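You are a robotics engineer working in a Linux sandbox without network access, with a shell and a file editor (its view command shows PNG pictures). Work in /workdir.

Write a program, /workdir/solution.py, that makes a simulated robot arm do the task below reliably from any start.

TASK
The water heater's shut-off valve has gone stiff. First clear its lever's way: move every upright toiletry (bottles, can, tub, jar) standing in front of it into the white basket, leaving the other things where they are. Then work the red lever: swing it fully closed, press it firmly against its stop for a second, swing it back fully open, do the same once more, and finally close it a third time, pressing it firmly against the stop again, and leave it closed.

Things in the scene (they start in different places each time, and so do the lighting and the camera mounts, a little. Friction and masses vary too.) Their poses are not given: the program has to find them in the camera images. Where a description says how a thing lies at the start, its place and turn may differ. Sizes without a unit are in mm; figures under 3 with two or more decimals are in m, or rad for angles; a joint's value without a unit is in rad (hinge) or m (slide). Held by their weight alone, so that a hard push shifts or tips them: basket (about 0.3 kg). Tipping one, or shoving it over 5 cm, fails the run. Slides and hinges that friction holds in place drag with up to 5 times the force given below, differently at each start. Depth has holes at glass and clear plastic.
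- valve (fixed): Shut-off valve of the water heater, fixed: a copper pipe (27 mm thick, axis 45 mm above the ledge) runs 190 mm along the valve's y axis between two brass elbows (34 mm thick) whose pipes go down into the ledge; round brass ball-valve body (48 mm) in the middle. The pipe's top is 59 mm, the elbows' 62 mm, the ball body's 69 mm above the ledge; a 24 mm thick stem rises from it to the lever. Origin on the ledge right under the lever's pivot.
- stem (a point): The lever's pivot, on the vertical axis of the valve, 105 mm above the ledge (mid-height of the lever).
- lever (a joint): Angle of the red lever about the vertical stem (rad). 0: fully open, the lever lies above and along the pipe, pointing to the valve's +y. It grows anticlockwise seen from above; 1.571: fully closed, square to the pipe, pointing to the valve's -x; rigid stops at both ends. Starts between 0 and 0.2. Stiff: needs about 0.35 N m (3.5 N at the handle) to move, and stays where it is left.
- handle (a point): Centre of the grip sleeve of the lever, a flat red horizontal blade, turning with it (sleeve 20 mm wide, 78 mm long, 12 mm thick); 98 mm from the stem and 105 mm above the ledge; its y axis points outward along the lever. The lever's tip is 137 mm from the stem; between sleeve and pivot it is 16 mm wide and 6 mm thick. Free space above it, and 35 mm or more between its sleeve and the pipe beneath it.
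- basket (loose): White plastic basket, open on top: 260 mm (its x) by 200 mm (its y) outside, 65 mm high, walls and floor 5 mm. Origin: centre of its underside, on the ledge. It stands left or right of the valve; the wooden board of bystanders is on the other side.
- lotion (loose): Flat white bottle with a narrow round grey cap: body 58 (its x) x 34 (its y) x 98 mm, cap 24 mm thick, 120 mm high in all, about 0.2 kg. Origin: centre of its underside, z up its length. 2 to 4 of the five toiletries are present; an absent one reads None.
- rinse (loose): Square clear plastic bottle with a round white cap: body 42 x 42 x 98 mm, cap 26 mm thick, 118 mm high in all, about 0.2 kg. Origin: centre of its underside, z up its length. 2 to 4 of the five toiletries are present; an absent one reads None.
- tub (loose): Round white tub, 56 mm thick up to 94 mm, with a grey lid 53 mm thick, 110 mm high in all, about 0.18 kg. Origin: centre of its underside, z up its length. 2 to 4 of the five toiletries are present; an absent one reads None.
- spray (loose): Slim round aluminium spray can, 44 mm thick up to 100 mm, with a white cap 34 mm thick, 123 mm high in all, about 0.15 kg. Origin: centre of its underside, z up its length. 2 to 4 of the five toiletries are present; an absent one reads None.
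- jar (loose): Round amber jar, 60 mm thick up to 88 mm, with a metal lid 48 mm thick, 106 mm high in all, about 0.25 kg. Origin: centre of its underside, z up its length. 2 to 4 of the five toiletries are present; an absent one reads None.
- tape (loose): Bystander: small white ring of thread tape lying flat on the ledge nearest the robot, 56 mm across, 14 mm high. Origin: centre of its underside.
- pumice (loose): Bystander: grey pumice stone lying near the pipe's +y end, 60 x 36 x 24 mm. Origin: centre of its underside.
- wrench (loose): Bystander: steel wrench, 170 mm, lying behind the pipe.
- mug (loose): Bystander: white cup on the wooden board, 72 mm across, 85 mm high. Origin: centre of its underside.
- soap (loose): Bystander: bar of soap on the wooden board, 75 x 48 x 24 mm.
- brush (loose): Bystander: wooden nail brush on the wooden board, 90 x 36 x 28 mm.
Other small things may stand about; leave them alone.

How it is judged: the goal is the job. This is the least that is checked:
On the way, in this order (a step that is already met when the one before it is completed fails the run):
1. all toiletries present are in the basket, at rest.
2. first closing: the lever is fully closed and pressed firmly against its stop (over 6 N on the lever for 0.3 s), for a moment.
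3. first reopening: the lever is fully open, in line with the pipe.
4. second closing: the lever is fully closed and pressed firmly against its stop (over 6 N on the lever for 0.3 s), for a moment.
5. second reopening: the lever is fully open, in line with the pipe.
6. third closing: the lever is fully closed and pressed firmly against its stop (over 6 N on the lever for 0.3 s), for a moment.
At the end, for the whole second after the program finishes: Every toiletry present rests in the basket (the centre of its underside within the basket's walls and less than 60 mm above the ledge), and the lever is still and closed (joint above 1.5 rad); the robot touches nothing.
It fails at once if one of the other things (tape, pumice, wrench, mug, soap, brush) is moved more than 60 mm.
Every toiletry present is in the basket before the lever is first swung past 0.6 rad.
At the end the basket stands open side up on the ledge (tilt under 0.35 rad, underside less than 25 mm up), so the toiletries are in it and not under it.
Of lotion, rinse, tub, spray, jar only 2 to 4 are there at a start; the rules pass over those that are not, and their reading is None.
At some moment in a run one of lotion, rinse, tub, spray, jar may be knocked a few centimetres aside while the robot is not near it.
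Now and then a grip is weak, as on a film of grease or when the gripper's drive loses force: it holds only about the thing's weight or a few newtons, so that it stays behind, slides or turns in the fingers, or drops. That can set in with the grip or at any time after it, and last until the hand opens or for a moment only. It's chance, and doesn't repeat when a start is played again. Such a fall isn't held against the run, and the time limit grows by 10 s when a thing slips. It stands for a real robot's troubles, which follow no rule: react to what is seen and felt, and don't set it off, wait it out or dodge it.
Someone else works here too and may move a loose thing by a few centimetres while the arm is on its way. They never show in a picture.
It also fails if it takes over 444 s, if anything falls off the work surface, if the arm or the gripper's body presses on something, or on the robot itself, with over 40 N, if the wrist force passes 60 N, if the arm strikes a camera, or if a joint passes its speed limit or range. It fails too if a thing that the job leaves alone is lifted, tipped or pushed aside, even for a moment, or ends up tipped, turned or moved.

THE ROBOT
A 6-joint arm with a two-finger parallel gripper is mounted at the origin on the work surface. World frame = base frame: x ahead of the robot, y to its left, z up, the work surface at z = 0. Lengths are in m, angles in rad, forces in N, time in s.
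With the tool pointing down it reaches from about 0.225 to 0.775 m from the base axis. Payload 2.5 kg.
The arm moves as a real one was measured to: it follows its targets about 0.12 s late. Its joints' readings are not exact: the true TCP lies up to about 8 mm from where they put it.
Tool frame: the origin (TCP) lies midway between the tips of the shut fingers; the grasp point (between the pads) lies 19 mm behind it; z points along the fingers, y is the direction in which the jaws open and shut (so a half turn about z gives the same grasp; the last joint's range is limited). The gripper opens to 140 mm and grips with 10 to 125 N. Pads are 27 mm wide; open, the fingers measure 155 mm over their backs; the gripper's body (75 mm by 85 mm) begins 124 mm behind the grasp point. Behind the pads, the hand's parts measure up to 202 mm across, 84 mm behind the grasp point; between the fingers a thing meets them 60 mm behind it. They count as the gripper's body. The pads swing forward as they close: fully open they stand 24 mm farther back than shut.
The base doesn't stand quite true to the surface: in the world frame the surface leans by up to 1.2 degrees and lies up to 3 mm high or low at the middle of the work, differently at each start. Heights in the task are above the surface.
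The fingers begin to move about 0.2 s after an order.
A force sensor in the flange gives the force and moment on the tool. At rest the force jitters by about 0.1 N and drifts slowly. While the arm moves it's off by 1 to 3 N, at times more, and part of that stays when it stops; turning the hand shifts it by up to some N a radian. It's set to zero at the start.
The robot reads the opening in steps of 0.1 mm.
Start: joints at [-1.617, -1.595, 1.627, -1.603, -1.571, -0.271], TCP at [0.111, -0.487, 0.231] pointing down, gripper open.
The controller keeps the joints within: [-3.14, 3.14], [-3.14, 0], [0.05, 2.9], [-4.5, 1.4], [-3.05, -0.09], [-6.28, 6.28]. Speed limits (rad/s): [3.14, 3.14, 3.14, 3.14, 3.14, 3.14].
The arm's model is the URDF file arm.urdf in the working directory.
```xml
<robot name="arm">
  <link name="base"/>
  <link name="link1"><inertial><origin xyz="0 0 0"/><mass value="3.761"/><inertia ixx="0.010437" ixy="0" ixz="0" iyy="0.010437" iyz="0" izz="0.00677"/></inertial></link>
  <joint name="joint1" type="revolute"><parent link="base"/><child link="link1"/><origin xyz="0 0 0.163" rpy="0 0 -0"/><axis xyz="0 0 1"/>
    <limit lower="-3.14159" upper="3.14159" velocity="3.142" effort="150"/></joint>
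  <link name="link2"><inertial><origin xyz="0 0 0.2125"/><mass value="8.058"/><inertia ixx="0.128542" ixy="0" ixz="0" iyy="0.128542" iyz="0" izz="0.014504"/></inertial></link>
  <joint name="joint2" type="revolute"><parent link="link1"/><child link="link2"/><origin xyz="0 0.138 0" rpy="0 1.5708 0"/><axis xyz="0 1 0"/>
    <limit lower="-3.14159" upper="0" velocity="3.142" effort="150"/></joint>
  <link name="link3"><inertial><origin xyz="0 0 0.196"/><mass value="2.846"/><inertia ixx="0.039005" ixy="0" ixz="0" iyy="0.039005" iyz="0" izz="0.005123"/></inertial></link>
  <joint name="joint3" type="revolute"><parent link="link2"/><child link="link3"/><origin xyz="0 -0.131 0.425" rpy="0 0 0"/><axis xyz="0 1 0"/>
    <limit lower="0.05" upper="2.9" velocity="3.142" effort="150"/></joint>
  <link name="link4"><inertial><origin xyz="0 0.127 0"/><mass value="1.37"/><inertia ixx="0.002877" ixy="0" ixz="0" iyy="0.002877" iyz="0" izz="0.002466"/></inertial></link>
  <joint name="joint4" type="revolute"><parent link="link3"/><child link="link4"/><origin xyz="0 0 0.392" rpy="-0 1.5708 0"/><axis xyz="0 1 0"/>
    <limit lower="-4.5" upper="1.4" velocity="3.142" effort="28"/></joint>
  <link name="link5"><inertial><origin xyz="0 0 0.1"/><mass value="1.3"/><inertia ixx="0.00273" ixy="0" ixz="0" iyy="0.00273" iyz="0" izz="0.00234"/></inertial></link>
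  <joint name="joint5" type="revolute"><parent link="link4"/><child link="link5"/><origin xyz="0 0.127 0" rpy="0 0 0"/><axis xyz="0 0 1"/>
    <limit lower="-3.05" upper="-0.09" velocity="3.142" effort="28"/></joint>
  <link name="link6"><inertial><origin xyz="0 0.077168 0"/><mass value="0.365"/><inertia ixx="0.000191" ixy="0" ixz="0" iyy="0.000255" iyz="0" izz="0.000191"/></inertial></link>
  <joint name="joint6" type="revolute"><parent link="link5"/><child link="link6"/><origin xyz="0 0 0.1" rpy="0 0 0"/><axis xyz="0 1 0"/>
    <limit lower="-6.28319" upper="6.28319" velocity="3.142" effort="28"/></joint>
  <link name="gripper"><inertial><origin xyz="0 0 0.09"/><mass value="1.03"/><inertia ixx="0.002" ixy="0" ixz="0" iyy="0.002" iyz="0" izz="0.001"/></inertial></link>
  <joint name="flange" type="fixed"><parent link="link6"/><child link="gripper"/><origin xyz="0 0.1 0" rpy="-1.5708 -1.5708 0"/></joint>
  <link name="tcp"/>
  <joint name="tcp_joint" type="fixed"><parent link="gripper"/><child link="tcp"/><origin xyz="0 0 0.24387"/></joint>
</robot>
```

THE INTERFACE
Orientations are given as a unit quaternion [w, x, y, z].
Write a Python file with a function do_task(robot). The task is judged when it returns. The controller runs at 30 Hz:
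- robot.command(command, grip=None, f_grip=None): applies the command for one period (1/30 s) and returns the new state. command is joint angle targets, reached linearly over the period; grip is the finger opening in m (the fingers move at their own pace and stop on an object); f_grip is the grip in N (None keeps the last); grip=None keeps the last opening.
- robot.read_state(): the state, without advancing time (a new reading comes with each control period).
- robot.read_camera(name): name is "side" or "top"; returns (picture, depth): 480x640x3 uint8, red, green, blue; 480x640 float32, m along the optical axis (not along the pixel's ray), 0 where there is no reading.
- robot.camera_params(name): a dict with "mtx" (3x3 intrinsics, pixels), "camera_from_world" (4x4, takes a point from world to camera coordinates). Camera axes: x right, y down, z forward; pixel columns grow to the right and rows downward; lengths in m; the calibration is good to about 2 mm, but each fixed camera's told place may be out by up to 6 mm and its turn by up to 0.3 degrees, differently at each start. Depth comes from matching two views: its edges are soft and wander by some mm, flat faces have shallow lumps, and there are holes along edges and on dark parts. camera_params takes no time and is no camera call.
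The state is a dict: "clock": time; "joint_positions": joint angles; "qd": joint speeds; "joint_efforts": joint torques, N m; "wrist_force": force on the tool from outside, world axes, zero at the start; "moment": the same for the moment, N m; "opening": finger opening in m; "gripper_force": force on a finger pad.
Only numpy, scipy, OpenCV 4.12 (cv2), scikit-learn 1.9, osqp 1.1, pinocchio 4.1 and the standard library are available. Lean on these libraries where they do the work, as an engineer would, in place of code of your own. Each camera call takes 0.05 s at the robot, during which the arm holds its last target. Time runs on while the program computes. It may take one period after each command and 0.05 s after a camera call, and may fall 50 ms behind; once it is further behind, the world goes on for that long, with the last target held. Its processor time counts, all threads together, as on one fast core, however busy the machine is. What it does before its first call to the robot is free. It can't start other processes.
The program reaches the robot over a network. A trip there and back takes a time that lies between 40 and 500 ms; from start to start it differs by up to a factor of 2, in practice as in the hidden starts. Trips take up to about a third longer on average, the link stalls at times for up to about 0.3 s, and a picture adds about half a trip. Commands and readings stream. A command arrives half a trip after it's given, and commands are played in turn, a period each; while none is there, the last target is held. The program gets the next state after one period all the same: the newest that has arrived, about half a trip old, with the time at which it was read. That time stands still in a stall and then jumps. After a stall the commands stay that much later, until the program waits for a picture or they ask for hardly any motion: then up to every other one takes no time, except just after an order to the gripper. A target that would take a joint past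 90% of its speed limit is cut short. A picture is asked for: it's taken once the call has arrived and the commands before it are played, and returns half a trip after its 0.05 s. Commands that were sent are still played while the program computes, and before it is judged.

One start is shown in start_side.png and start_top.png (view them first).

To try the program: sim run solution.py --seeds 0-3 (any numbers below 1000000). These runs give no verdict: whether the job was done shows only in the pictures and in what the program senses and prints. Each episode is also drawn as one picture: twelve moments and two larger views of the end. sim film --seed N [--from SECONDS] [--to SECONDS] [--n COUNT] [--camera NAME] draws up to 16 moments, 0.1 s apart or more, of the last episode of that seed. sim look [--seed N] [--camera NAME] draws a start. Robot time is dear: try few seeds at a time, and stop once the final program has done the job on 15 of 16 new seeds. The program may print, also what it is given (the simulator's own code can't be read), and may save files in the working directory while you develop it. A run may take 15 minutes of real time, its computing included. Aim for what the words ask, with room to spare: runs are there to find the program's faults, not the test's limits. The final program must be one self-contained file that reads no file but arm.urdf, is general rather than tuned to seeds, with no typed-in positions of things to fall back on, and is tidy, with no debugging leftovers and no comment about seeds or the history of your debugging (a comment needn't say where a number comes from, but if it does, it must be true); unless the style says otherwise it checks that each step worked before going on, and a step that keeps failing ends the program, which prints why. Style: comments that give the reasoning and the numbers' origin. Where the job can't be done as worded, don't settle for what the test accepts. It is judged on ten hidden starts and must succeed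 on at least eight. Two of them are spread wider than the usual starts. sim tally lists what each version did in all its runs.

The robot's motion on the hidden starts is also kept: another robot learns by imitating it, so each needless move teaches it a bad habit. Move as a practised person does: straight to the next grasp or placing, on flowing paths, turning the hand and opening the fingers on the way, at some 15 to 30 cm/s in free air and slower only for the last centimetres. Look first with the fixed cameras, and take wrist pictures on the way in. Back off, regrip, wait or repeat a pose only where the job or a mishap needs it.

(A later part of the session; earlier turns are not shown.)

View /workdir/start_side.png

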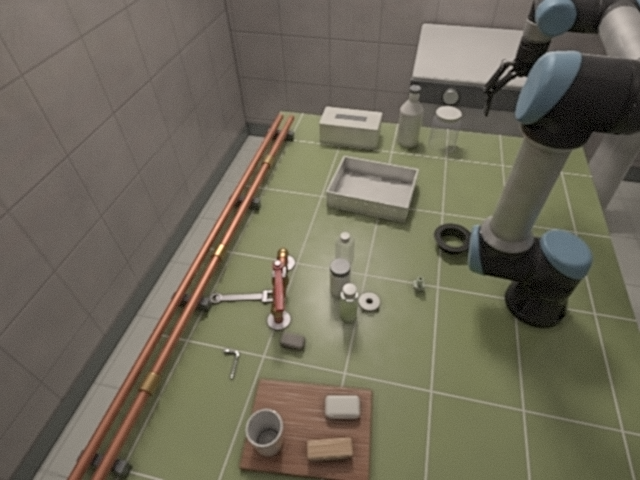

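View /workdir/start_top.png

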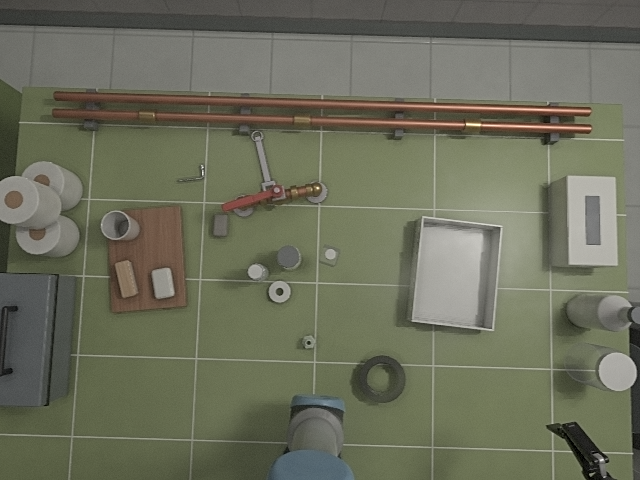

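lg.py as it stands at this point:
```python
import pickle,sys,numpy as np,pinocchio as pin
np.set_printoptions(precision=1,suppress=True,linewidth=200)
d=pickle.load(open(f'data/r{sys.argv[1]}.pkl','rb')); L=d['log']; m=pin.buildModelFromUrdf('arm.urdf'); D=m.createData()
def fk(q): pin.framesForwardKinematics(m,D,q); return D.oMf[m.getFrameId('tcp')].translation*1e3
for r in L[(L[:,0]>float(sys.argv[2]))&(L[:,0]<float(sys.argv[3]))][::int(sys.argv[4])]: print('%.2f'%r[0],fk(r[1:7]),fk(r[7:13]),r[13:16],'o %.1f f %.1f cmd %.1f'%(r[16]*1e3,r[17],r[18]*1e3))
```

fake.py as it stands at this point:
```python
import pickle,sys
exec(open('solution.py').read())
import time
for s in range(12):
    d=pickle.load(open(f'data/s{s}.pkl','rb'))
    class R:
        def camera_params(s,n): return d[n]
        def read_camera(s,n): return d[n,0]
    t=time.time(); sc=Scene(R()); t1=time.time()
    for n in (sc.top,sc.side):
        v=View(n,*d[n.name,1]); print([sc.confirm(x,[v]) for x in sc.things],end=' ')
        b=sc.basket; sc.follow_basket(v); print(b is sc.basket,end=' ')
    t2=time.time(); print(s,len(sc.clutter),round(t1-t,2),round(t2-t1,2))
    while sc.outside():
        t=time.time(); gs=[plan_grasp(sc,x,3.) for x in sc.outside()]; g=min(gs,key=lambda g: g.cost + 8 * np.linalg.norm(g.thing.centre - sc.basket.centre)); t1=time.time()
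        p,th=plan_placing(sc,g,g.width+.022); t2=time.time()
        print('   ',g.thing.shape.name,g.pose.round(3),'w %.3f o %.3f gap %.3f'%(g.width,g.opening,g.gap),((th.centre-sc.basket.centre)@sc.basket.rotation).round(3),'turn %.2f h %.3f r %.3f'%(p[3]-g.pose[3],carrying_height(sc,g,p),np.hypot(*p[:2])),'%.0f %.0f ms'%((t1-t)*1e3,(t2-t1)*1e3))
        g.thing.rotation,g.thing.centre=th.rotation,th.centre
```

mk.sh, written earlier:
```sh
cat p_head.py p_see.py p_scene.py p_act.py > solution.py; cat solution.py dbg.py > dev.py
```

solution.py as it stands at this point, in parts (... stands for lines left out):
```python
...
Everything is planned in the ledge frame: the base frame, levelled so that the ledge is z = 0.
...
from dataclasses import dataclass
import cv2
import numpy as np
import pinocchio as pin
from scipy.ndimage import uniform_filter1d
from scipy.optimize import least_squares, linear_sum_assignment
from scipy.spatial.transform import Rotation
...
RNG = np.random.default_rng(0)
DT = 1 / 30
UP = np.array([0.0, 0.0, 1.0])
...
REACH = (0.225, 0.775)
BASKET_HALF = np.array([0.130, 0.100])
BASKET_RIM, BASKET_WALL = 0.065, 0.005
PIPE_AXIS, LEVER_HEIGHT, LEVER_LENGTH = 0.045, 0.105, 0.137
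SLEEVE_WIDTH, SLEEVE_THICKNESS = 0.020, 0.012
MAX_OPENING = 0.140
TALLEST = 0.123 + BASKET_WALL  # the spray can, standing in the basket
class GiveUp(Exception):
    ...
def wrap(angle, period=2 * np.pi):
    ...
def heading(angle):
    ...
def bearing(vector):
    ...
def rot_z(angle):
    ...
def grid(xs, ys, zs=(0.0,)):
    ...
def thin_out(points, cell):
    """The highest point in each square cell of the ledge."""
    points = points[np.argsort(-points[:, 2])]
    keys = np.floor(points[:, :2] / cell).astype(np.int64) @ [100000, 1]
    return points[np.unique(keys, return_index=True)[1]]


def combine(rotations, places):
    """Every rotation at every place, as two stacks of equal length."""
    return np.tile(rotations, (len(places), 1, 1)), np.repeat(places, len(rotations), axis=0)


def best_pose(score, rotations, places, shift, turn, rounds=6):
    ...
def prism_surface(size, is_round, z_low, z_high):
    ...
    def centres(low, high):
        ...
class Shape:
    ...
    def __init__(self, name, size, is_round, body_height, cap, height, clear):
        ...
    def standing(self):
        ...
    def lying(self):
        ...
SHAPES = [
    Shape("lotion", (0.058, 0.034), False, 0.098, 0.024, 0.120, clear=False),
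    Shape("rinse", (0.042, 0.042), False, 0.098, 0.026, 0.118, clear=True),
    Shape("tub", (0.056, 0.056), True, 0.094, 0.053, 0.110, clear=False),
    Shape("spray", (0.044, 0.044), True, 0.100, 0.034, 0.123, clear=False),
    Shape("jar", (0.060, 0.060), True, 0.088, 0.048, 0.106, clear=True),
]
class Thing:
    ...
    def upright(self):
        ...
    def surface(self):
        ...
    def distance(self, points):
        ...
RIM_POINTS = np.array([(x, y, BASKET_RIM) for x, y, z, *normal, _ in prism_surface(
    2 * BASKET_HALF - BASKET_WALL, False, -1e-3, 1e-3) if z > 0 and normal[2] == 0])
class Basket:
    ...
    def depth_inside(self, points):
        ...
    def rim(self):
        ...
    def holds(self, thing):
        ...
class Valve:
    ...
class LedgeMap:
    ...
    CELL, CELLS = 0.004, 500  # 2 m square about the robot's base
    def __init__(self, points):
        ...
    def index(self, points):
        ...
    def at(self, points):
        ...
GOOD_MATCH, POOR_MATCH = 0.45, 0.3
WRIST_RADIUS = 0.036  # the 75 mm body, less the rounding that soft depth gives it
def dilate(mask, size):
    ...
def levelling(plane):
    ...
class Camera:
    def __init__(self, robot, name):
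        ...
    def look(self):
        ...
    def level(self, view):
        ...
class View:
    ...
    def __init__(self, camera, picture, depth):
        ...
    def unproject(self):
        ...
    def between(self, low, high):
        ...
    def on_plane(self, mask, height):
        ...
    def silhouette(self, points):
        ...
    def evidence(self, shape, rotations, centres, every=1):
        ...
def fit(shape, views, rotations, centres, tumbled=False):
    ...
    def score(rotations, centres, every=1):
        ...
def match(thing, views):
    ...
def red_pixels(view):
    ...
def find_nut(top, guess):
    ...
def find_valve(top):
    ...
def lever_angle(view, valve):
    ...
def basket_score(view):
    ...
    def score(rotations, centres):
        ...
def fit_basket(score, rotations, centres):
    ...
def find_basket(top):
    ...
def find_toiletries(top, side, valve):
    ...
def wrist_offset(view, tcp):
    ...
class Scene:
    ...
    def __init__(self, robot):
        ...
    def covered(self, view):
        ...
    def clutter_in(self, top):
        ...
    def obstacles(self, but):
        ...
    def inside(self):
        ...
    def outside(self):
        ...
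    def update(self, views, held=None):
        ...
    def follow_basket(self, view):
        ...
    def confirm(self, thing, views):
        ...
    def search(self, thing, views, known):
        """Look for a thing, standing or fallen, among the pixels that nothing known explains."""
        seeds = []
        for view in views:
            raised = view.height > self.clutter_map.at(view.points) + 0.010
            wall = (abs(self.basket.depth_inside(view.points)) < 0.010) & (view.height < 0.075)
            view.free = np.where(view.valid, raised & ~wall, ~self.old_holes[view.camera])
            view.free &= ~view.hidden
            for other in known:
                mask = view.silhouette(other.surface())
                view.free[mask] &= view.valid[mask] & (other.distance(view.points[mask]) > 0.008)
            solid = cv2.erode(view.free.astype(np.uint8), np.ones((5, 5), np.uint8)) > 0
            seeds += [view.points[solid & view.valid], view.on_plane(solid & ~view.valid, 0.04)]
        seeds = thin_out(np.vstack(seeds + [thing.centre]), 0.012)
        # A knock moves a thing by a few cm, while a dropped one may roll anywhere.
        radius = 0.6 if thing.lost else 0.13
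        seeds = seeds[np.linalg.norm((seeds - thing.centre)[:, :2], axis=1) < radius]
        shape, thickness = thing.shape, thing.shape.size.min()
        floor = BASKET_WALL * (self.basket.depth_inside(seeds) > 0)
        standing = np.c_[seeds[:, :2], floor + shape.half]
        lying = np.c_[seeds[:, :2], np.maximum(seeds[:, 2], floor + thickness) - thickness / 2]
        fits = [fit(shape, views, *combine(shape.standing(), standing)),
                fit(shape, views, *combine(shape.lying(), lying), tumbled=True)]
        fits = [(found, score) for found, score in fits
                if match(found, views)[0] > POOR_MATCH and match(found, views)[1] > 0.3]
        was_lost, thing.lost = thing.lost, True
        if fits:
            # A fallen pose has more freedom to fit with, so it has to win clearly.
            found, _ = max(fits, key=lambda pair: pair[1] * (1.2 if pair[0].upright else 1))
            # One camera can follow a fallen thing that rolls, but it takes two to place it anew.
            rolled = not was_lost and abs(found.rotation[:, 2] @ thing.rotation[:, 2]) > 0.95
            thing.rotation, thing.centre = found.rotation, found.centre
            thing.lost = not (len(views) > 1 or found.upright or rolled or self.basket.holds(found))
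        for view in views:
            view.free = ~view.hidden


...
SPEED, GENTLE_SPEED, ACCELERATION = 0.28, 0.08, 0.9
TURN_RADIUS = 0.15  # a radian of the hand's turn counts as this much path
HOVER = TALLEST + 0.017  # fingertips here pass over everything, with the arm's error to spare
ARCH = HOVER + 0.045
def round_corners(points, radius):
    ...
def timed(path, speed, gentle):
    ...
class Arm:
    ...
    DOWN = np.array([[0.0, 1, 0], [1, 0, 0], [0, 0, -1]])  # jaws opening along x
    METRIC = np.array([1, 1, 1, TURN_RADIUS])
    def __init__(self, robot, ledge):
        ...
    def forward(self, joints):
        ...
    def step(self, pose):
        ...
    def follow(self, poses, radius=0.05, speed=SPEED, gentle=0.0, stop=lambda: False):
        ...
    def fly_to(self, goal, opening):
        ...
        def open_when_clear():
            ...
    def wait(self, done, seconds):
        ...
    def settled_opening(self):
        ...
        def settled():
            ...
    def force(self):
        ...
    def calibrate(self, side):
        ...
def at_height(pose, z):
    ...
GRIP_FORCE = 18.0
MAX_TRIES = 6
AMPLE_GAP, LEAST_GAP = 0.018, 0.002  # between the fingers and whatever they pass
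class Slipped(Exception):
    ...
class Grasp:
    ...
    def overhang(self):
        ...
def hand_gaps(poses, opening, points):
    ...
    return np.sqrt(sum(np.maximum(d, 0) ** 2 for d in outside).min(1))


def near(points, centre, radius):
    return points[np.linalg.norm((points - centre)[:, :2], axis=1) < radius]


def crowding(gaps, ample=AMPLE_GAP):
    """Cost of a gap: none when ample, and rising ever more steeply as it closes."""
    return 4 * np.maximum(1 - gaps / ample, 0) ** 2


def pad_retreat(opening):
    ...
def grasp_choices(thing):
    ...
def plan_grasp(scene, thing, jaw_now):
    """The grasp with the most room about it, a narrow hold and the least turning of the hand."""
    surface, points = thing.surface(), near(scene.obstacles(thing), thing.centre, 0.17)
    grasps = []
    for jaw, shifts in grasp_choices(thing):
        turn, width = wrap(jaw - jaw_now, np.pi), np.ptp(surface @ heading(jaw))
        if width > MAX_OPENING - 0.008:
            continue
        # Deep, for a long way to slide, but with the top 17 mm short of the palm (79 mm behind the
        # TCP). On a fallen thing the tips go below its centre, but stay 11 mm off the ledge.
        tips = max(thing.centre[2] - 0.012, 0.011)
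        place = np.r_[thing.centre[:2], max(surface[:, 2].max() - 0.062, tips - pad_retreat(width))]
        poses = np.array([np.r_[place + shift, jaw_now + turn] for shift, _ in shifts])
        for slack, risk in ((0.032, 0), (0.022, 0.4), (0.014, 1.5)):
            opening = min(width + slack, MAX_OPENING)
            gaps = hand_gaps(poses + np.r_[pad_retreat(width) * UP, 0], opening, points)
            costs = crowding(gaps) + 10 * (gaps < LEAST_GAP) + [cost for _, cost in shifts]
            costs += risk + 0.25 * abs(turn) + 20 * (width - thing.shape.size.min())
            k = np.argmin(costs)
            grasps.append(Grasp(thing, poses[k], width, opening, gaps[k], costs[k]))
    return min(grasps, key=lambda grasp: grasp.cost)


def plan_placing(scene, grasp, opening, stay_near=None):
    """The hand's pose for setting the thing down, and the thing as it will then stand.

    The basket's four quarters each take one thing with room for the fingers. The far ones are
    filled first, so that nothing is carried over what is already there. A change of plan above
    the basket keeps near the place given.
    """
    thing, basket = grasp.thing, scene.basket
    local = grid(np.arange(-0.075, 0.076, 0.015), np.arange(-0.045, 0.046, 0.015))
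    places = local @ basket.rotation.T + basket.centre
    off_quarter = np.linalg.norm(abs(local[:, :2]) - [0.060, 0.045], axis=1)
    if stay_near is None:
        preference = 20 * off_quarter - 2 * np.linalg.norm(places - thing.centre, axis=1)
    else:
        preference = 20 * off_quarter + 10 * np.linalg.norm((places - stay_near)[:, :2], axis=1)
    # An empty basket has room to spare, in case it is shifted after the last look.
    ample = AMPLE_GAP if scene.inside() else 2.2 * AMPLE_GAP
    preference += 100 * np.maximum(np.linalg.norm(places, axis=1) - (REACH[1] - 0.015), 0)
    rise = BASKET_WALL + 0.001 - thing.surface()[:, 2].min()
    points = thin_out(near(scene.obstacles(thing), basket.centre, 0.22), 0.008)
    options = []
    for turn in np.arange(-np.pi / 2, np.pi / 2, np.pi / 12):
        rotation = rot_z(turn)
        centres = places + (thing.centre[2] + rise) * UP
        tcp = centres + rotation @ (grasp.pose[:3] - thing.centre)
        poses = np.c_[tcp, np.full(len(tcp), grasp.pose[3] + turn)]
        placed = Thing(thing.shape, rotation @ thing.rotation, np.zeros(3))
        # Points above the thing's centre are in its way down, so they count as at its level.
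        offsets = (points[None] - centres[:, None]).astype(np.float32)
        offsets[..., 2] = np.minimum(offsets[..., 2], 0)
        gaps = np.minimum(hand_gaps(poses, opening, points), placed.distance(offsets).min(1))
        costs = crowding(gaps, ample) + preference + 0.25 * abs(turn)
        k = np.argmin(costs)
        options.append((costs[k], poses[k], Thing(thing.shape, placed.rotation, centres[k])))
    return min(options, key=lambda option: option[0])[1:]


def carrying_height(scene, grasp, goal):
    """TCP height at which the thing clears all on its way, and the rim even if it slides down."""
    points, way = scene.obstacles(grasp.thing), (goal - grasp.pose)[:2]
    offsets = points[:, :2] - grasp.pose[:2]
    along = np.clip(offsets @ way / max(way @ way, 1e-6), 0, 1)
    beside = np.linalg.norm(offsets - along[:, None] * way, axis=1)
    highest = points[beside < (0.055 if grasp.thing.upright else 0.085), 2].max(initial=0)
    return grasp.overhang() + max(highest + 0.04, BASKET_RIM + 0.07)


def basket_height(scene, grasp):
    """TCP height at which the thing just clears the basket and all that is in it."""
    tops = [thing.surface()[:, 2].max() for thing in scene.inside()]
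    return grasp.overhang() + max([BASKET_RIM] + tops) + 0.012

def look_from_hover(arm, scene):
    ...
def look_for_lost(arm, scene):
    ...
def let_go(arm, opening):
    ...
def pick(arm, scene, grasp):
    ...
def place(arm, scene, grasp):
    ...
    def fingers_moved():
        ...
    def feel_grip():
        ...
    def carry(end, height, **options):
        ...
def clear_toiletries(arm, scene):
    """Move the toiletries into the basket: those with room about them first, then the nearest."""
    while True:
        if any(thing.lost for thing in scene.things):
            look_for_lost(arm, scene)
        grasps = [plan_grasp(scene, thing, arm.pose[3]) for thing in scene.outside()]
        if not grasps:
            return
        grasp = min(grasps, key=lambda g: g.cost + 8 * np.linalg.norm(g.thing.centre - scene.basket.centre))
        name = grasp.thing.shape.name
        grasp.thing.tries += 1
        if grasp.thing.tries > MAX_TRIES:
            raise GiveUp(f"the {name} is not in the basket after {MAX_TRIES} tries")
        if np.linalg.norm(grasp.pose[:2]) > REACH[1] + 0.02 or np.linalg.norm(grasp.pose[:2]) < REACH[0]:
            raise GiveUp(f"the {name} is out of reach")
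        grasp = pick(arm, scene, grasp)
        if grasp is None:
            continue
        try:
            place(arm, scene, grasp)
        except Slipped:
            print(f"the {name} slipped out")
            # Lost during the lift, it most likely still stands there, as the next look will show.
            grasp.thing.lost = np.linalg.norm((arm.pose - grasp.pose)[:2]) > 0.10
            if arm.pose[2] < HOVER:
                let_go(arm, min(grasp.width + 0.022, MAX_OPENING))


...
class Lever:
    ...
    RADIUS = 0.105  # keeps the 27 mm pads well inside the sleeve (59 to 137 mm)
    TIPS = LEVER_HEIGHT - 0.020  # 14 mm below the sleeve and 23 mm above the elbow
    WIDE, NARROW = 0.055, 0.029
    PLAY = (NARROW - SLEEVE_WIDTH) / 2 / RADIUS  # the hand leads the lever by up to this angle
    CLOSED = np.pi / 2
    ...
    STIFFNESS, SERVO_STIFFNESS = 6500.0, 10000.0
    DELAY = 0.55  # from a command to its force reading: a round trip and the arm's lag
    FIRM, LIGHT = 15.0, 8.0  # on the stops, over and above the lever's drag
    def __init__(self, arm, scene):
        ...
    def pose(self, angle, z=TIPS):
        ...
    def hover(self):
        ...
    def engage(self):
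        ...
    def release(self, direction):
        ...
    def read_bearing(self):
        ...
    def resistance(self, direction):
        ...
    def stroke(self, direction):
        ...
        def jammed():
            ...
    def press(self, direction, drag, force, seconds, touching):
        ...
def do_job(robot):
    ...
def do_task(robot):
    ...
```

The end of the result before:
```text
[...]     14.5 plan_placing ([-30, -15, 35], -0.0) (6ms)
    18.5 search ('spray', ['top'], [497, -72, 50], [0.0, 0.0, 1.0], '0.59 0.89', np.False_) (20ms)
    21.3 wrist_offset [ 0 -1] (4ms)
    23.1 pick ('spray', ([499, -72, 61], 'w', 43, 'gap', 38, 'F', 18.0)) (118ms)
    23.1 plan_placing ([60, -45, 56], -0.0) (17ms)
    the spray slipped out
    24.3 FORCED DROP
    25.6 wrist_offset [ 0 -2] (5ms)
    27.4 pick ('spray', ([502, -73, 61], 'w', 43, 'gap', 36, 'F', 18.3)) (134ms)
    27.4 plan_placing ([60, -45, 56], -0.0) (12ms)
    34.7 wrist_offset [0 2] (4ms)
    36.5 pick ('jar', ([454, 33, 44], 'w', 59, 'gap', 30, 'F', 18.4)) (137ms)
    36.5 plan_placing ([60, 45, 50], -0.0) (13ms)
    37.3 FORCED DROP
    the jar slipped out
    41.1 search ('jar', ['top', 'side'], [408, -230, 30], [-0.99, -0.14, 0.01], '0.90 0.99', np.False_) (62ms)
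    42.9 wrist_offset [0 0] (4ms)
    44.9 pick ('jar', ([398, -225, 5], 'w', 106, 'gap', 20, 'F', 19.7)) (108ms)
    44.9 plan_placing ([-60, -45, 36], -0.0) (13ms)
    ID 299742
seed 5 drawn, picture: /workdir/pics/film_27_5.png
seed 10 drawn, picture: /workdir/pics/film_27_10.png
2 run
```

```bash
cd /workdir; python lg.py 299742 46.5 49 2; python - <<'E'
import pickle,cv2,numpy as np
rows=[]
for i,ts in ((69047,(10.5,11,19)),(299742,(41,44.6,47))):
    P=pickle.load(open(f'data/r{i}.pkl','rb'))['pics']
    ims=[]
    for t in ts:
        p=min(P,key=lambda p:abs(p[1]['clock']-t)); ims.append(p[2][0][...,::-1]); print(p[0],p[1]['clock'])
    rows.append(np.hstack(ims))
cv2.imwrite('v.png',np.vstack(rows))
E
```

View /workdir/v.png

View /workdir/pics/film_27_10.png

```text
47.05 [ 361.6 -403.8  144.9] [ 361.5 -403.6  144.8] [ 0.2  0.1 -2.7] o 105.7 f 20.7 cmd 103.7
47.13 [ 361.6 -403.8  143.6] [ 361.5 -403.7  144.8] [-0.3  0.3 -3. ] o 105.7 f 20.7 cmd 103.7
47.18 [ 361.5 -403.8  139.5] [ 361.5 -403.7  144.8] [ 0.2  0.6 -2.5] o 105.7 f 20.7 cmd 103.7
47.26 [ 361.4 -403.7  131.5] [ 361.5 -403.7  144.8] [-0.   0.5 -2.4] o 105.7 f 20.7 cmd 103.7
47.31 [ 361.2 -403.6  119.5] [ 361.5 -403.7  144.8] [ 0.2  0.3 -2.6] o 105.7 f 20.7 cmd 103.7
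47.39 [ 361.  -403.4  103.9] [ 361.5 -403.7  144.8] [ 0.1  0.6 -2.5] o 105.7 f 20.7 cmd 103.7
47.46 [ 360.7 -403.2   85.9] [ 361.5 -403.7  144.8] [-0.6  0.7 -2.4] o 105.7 f 20.7 cmd 103.7
47.52 [ 360.4 -403.    68. ] [ 361.5 -403.7  144.3] [ 0.2  0.9 -2.3] o 105.7 f 20.7 cmd 103.7
47.60 [ 360.1 -402.9   52.3] [ 361.5 -403.8  141.8] [ 0.   0.7 -1.2] o 105.7 f 20.7 cmd 103.7
47.63 [ 360.  -402.7   40.2] [ 361.6 -403.8  139.6] [ 0.3  1.1 -0.8] o 105.7 f 20.7 cmd 103.7
47.73 [ 359.8 -402.7   31.8] [ 361.5 -403.9  127.6] [-0.9 -0.1 -0.7] o 105.7 f 20.7 cmd 103.7
47.79 [ 359.7 -402.6   25.7] [ 361.3 -403.8  116.8] [-0.7 -0.2 -0.2] o 105.7 f 20.7 cmd 103.7
47.87 [ 359.6 -402.5   20.4] [ 361.1 -403.7   99.3] [-0.4 -0.2 -1.1] o 105.7 f 20.7 cmd 103.7
top 10.35
side 11.05
side 19.0583
side 41.0083
top 44.7167
side 47.0333
```

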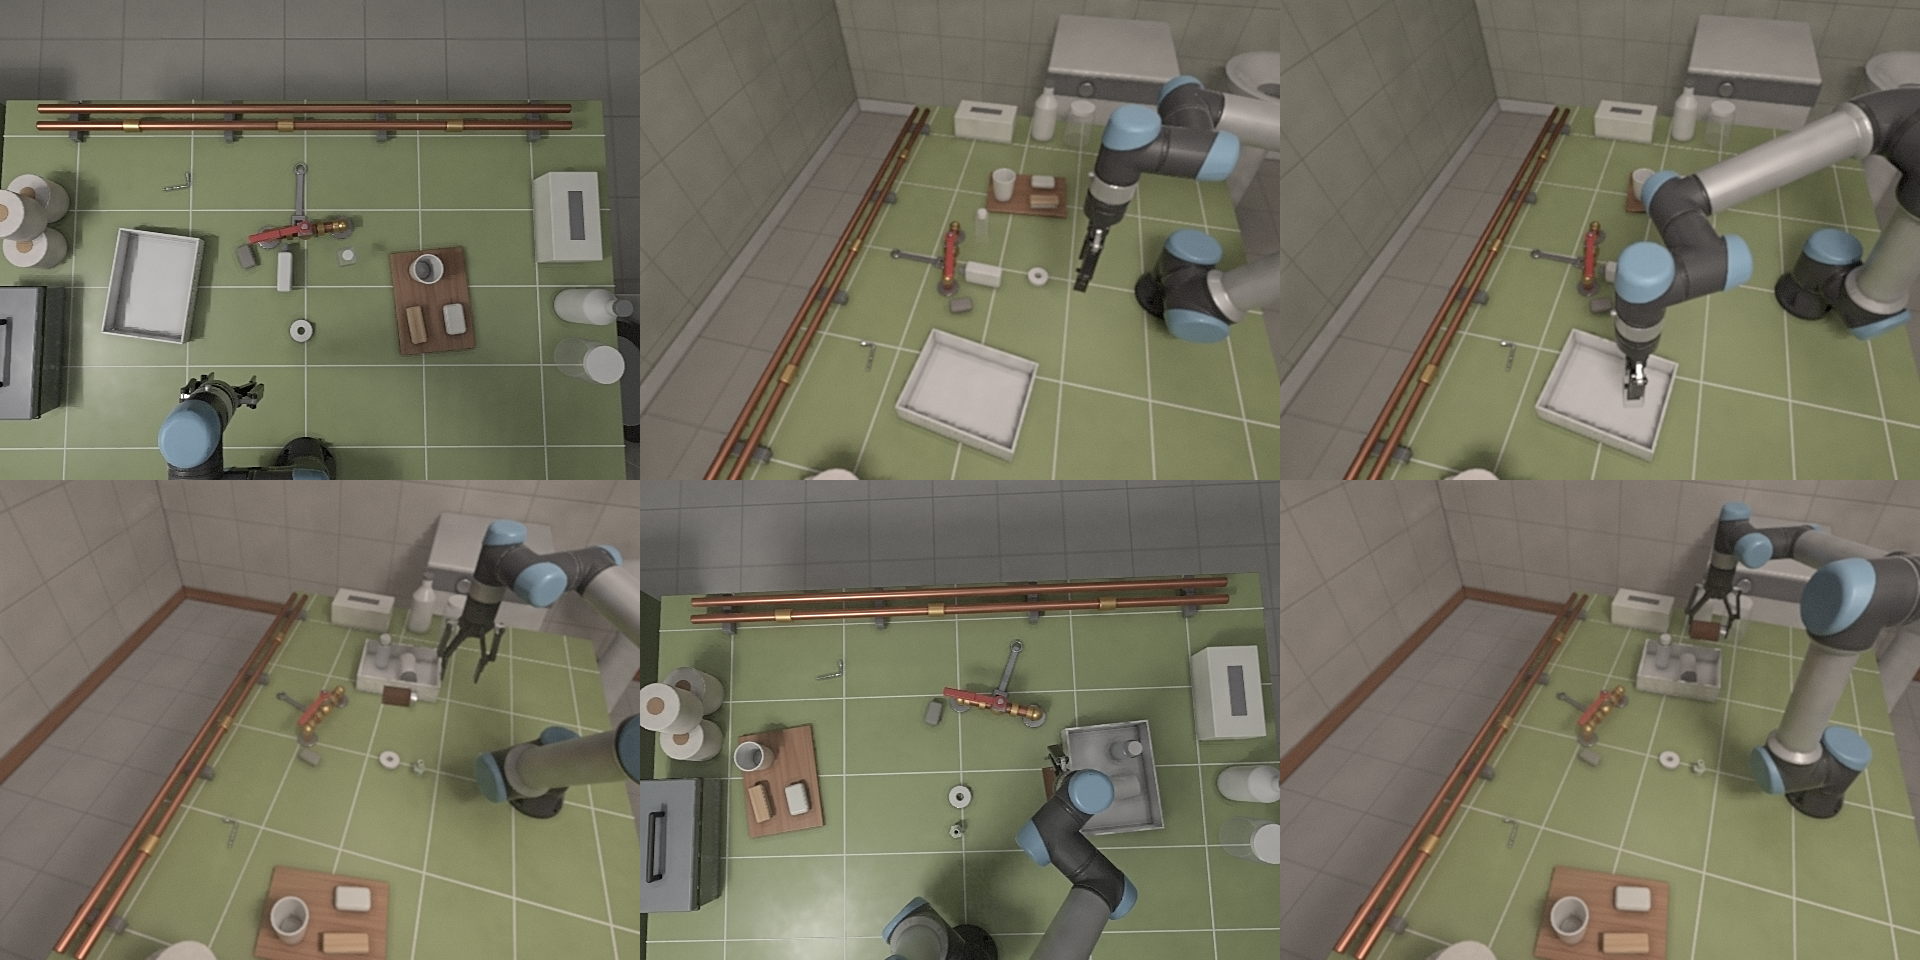

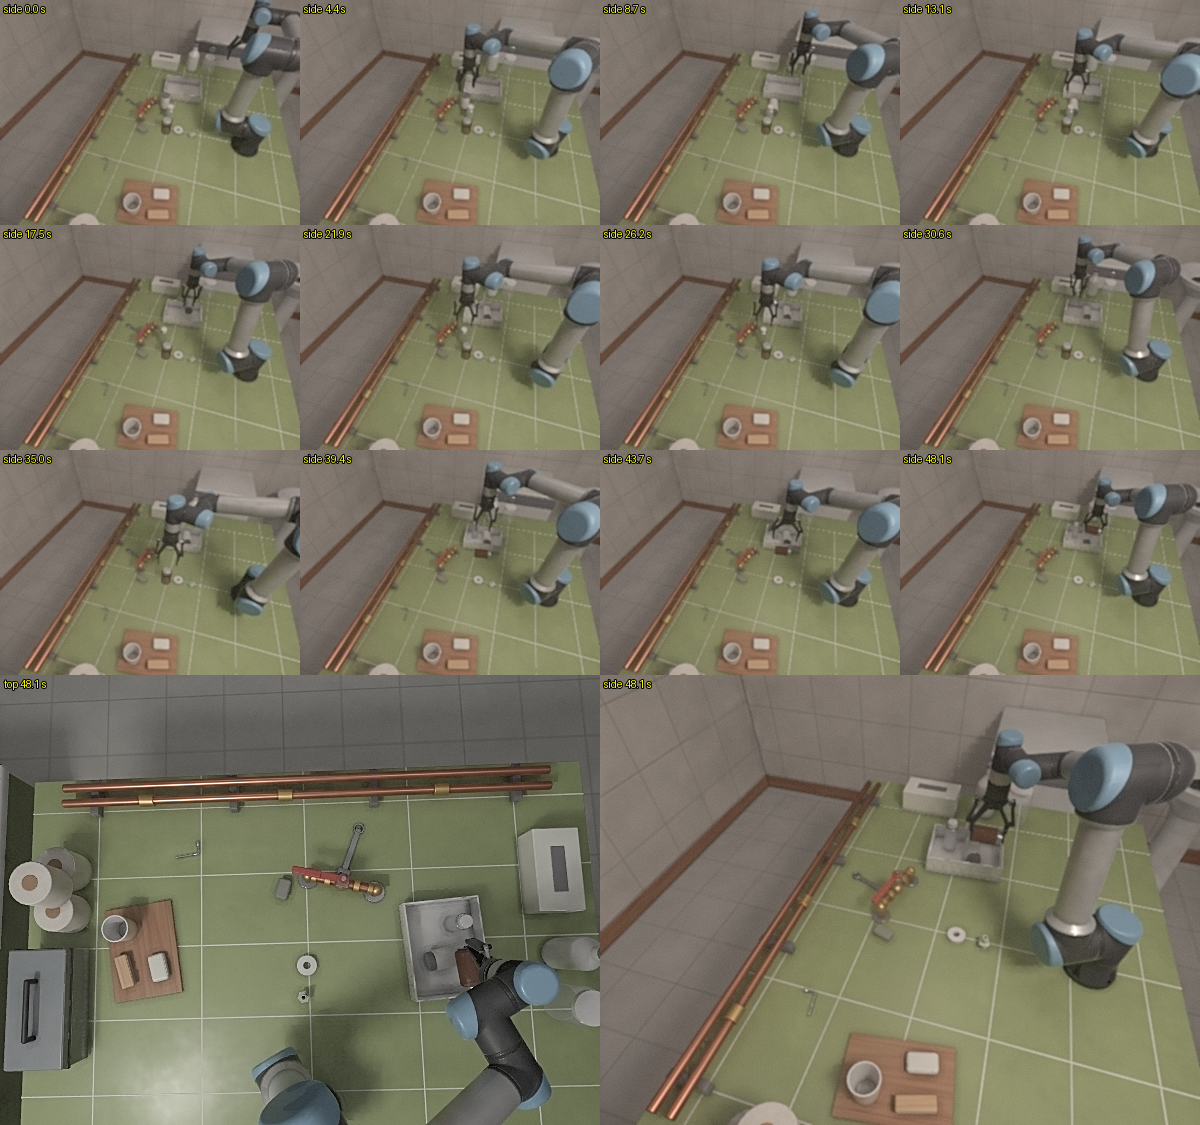

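```bash
cd /workdir; python - <<'E'
s=open('p_scene.py').read()
i=s.index('        shape, thickness ='); j=s.index('        fits = [(found, score) for')
s=s[:i]+'''        shape = thing.shape
        floor = BASKET_WALL * (self.basket.depth_inside(seeds) > 0)
        standing = combine(shape.standing(), np.c_[seeds[:, :2], floor + shape.half])
        rotations, centres = combine(shape.lying(), seeds)
        # Lying on the ledge, or on something else if the seed, taken for its top, is higher.
        half_height = (rotations[:, 2] @ shape.points[::5].T).max(1)
        centres[:, 2] = np.maximum(centres[:, 2] - half_height, half_height)
        fits = [fit(shape, views, *standing), fit(shape, views, rotations, centres, tumbled=True)]
'''+s[j:]
s=s.replace('''            view.free = np.where(view.valid, raised & ~wall, ~self.old_holes[view.camera])
''','''            reach = np.hypot(view.points[..., 0], view.points[..., 1])
            raised &= (reach > 0.15) & (reach < 0.95)  # neither the robot's base nor the room
            view.free = np.where(view.valid, raised & ~wall, ~self.old_holes[view.camera])
''')
s=s.replace('''        seeds = seeds[np.linalg.norm((seeds - thing.centre)[:, :2], axis=1) < radius]
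''','''        seeds = near(seeds, thing.centre, radius)
''').replace("seeds = thin_out(np.vstack(seeds + [thing.centre]), 0.012)","seeds = thin_out(np.vstack(seeds + [thing.centre]), 0.012)")
s=s.replace("view.on_plane(solid & ~view.valid, 0.04)]","view.on_plane(solid & ~view.valid, 0.04)]")
open('p_scene.py','w').write(s)
s=open('p_act.py').read()
nr=s[s.index('def near('):s.index('def crowding')]
s=s.replace(nr,'')
h=open('p_head.py').read().replace('def combine(',nr+'def combine('); open('p_head.py','w').write(h)
s=s.replace('''            if arm.pose[2] < HOVER:
                let_go(arm, min(grasp.width + 0.022, MAX_OPENING))
''','')
s=s.replace('''    return 4 * np.maximum(1 - gaps / ample, 0) ** 2
''','''    return 4 * np.maximum(1 - gaps / ample, 0) ** 2 + 100 * (gaps < LEAST_GAP)
''').replace("costs = crowding(gaps) + 10 * (gaps < LEAST_GAP) + [","costs = crowding(gaps) + [").replace("none when ample, and rising ever more steeply as it closes","none when ample, rising as it closes, and forbidding when there is none")
i=s.index('def plan_placing'); j=s.index('def carrying_height')
s=s[:i]+'''def plan_placing(scene, grasp, opening, stay_near=None):
    """The hand's pose for setting the thing down, and the thing as it will then stand.

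    The basket's four quarters each take one thing with room for the fingers. The far ones are
    filled first, so that nothing is carried over what is already there. A change of plan above
    the basket keeps near the place given.
    """
    thing, basket = grasp.thing, scene.basket
    local = grid(np.arange(-0.090, 0.091, 0.015), np.arange(-0.060, 0.061, 0.015))
    places = local @ basket.rotation.T + basket.centre
    preference = 20 * np.linalg.norm(abs(local[:, :2]) - [0.060, 0.045], axis=1)
    if stay_near is None:
        preference -= 2 * np.linalg.norm(places - thing.centre, axis=1)
    else:
        preference += 10 * np.linalg.norm((places - stay_near)[:, :2], axis=1)
    preference += 300 * np.maximum(np.linalg.norm(places, axis=1) - (REACH[1] - 0.015), 0)
    # An empty basket has room to spare, in case it is shifted after the last look.
    ample = 2.2 * AMPLE_GAP if thing.upright and not scene.inside() else AMPLE_GAP
    points = thin_out(near(scene.obstacles(thing), basket.centre, 0.22), 0.008)
    outline = cv2.convexHull((thing.surface() - thing.centre)[:, :2].astype(np.float32))[:, 0]
    outline = np.c_[outline, np.zeros(len(outline))]
    # Fallen things take more room. With none left on the floor, let go just above the others.
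    for lift in (0, 0.025, 0.05, 0.07):
        rise = BASKET_WALL + 0.001 + lift - thing.surface()[:, 2].min()
        centres, options = places + (thing.centre[2] + rise) * UP, []
        # Points above the thing's centre are in its way down, so they count as at its level.
        offsets = (points[None] - centres[:, None]).astype(np.float32)
        offsets[..., 2] = np.minimum(offsets[..., 2], 0)
        for turn in np.arange(-np.pi / 2, np.pi / 2, np.pi / 12):
            rotation = rot_z(turn)
            tcp = centres + rotation @ (grasp.pose[:3] - thing.centre)
            poses = np.c_[tcp, np.full(len(tcp), grasp.pose[3] + turn)]
            placed = Thing(thing.shape, rotation @ thing.rotation, np.zeros(3))
            to_wall = basket.depth_inside(centres[:, None] + outline @ rotation.T).min(1)
            gaps = np.minimum.reduce([hand_gaps(poses, opening, points), to_wall,
                                      placed.distance(offsets).min(1)])
            gaps -= 0.004  # the points are up to this far from the surfaces' nearest ones
            costs = crowding(gaps, ample) + preference + 0.25 * abs(turn)
            k = np.argmin(costs)
            options.append((costs[k], gaps[k], poses[k], Thing(thing.shape, placed.rotation, centres[k])))
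        _, gap, pose, placed = min(options, key=lambda option: option[0])
        if gap >= LEAST_GAP:
            return pose, placed
    raise GiveUp(f"no room in the basket for the {thing.shape.name}")


'''+s[j:]
s=s.replace("ample = 2.2 * AMPLE_GAP if","ample = 2 * AMPLE_GAP if")
open('p_act.py','w').write(s)
E
sh mk.sh; cat > t5.py <<'E'
import pickle,sys,time
exec(open('/workdir/solution.py').read())
np.set_printoptions(precision=2,suppress=True,linewidth=200)
def load(i):
    d=pickle.load(open(f'data/r{i}.pkl','rb')); P=d['pics']; it=iter(P)
    class R:
        def camera_params(s,n): return d['params'][n]
        def read_camera(s,n): return next(it)[2]
    return Scene(R()),P
def vw(sc,P,n,t): return View(getattr(sc,n),*min((p for p in P if p[0]==n),key=lambda p:abs(p[1]['clock']-t))[2])
for i,name,t in ((69047,'lotion',10.7),(299742,'tub',10.2),(185775,'spray',10.7),(299215,'jar',10.6)):
    sc,P=load(i); V=[vw(sc,P,'top',t),vw(sc,P,'side',t)]; th=[x for x in sc.things if x.shape.name==name][0]; c,R=th.centre,th.rotation
    for _ in range(4):
        th.lost=True; th.centre,th.rotation=c,R; sc.update(V); g=plan_grasp(sc,th,0)
        print(name,th.lost,th.centre*1e3,th.rotation[:,2],th.rotation[2],'%.2f %.2f'%match(th,V),g.pose[:3]*1e3,'w %.3f gap %.3f'%(g.width,g.gap))
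# crowded baskets
rng=np.random.default_rng(1); out={}
for trial in range(60):
    sc,P=load(299742) if trial==0 else (sc,P)
    sc.things=[]; 
    for k in rng.permutation(5)[:4]:
        sh=SHAPES[k]; ly=rng.random()<.35
        R=sh.lying()[rng.integers(len(sh.lying()))] if ly else rot_z(rng.random()*3)
        th=Thing(sh,R,np.array([.45,.1,-(sh.points@R[2]).min()])); sc.things.append(th)
        g=plan_grasp(sc,th,0); t=time.time()
        try: p,pl=plan_placing(sc,g,g.width+.022); lift=round(pl.surface()[:,2].min()-.006,3)
        except GiveUp: lift='none'; break
        finally: key=(sum(not x.upright for x in sc.things),float(lift) if lift!='none' else -1); out[key]=out.get(key,0)+1
        th.rotation,th.centre=pl.rotation,pl.centre
print(sorted(out.items()),time.time()-t)
E
python t5.py;  python fake.py | cut -c1-130 | sed -n '1,5p;24,29p'
```

```text
lotion False [486.53  53.18  27.62] [ 1.   -0.03 -0.01] [-1.    0.02 -0.01] 0.76 0.98 [486.53  53.18  14.49] w 0.035 gap 0.039
lotion False [484.63  53.85  28.06] [ 1.    0.03 -0.02] [-1.   -0.02 -0.02] 0.73 0.96 [484.63  53.85  14.94] w 0.035 gap 0.039
lotion False [485.82  52.56  27.6 ] [ 1.   -0.01 -0.  ] [-1.   -0.02 -0.  ] 0.76 0.97 [485.82  52.56  14.48] w 0.035 gap 0.040
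lotion False [486.77  53.94  27.24] [ 1.    0.02 -0.  ] [-1. -0. -0.] 0.76 0.97 [486.77  53.94  14.17] w 0.034 gap 0.038
tub False [ 445.2  -149.98   26.82] [ 0.21 -0.98 -0.  ] [-1.   -0.08 -0.  ] 0.77 0.83 [ 445.2  -149.98   11.65] w 0.056 gap 0.034
tub False [ 445.81 -150.61   26.79] [ 0.2  -0.98  0.01] [-0.99  0.16  0.01] 0.76 0.84 [ 445.81 -150.61   11.61] w 0.056 gap 0.036
tub False [ 445.73 -150.48   26.81] [ 0.21 -0.98  0.  ] [-1.  -0.1  0. ] 0.75 0.84 [ 445.73 -150.48   11.62] w 0.056 gap 0.035
tub False [ 448.46 -164.86   26.74] [-0.21  0.98 -0.  ] [-1.    0.08 -0.  ] 0.76 0.83 [ 448.46 -164.86   11.56] w 0.056 gap 0.050
spray False [418.26 238.74  20.76] [-0.92  0.38 -0.01] [-1.   -0.06 -0.01] 0.83 0.98 [418.26 238.74   9.14] w 0.044 gap 0.053
spray False [418.57 239.26  21.5 ] [-0.92  0.39 -0.01] [-0.98 -0.21 -0.01] 0.83 0.98 [418.57 239.26   9.12] w 0.044 gap 0.052
spray False [418.37 238.98  20.91] [-0.92  0.39 -0.02] [-0.98 -0.18 -0.02] 0.84 0.98 [418.37 238.98   9.12] w 0.044 gap 0.053
spray False [418.1  240.01  20.86] [-0.94  0.35 -0.02] [-0.99  0.15 -0.02] 0.82 0.99 [418.1  240.01   9.12] w 0.044 gap 0.051
jar False [341.09  50.75  29.2 ] [-1.   -0.05 -0.02] [-1.    0.08 -0.02] 0.90 1.00 [353.08  51.32  13.5 ] w 0.060 gap 0.026
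jar False [339.01  50.32  29.45] [-1.   -0.03  0.01] [-0.98  0.22  0.01] 0.92 1.00 [351.01  50.67  13.75] w 0.060 gap 0.023
jar False [339.31  50.31  29.13] [-1.   -0.03 -0.  ] [-0.99  0.11 -0.  ] 0.91 1.00 [351.3   50.68  13.43] w 0.060 gap 0.023
jar False [339.14  49.88  29.35] [-1.   -0.03  0.01] [-0.97  0.25  0.01] 0.92 1.00 [351.14  50.28  13.64] w 0.060 gap 0.023
[((0, -0.0), 93), ((1, -0.0), 75), ((1, 0.025), 7), ((1, 0.05), 2), ((1, 0.07), 5), ((2, -1), 2), ((2, 0.0), 27), ((2, 0.025), 7), ((2, 0.05), 7), ((2, 0.07), 3), ((3, -0.0), 2), ((3, 0.025), 2), ((3, 0.05), 7), ((3, 0.07), 1)] 0.014432191848754883
[True, True, True, True] True [True, True, True, True] True 0 10132 0.28 0.05
    tub [ 0.484 -0.02   0.048  2.967] w 0.056 o 0.088 gap 0.046 [ 0.045 -0.03   0.053] turn 0.26 h 0.183 r 0.631 14 9 ms
    jar [0.507 0.067 0.044 2.967] w 0.060 o 0.092 gap 0.039 [-0.045  0.045  0.05 ] turn -0.00 h 0.179 r 0.517 10 11 ms
    spray [0.496 0.171 0.061 3.491] w 0.043 o 0.075 gap 0.018 [-0.06  -0.045  0.056] turn -0.00 h 0.213 r 0.547 6 14 ms
    rinse [0.58  0.154 0.056 2.456] w 0.042 o 0.074 gap 0.026 [0.06  0.045 0.055] turn 0.26 h 0.212 r 0.615 1 13 ms
[True, True, True, True] True [True, True, True, True] True 6 9895 0.26 0.05
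    spray [0.475 0.137 0.061 2.967] w 0.044 o 0.076 gap 0.029 [-0.045 -0.03   0.056] turn -0.00 h 0.196 r 0.754 10 16 ms
    jar [0.508 0.058 0.044 2.967] w 0.060 o 0.092 gap 0.039 [-0.045  0.045  0.05 ] turn -0.00 h 0.186 r 0.706 6 17 ms
    rinse [ 0.603 -0.027  0.056  1.931] w 0.042 o 0.074 gap 0.041 [ 0.06  -0.045  0.055] turn 0.79 h 0.205 r 0.690 2 16 ms
    lotion [ 0.515 -0.037  0.058  4.417] w 0.034 o 0.066 gap 0.114 [0.06  0.045 0.055] turn -1.05 h 0.193 r 0.626 1 18 ms
[True, True, True] True [True, True, True] True 7 10153 0.22 0.04
```

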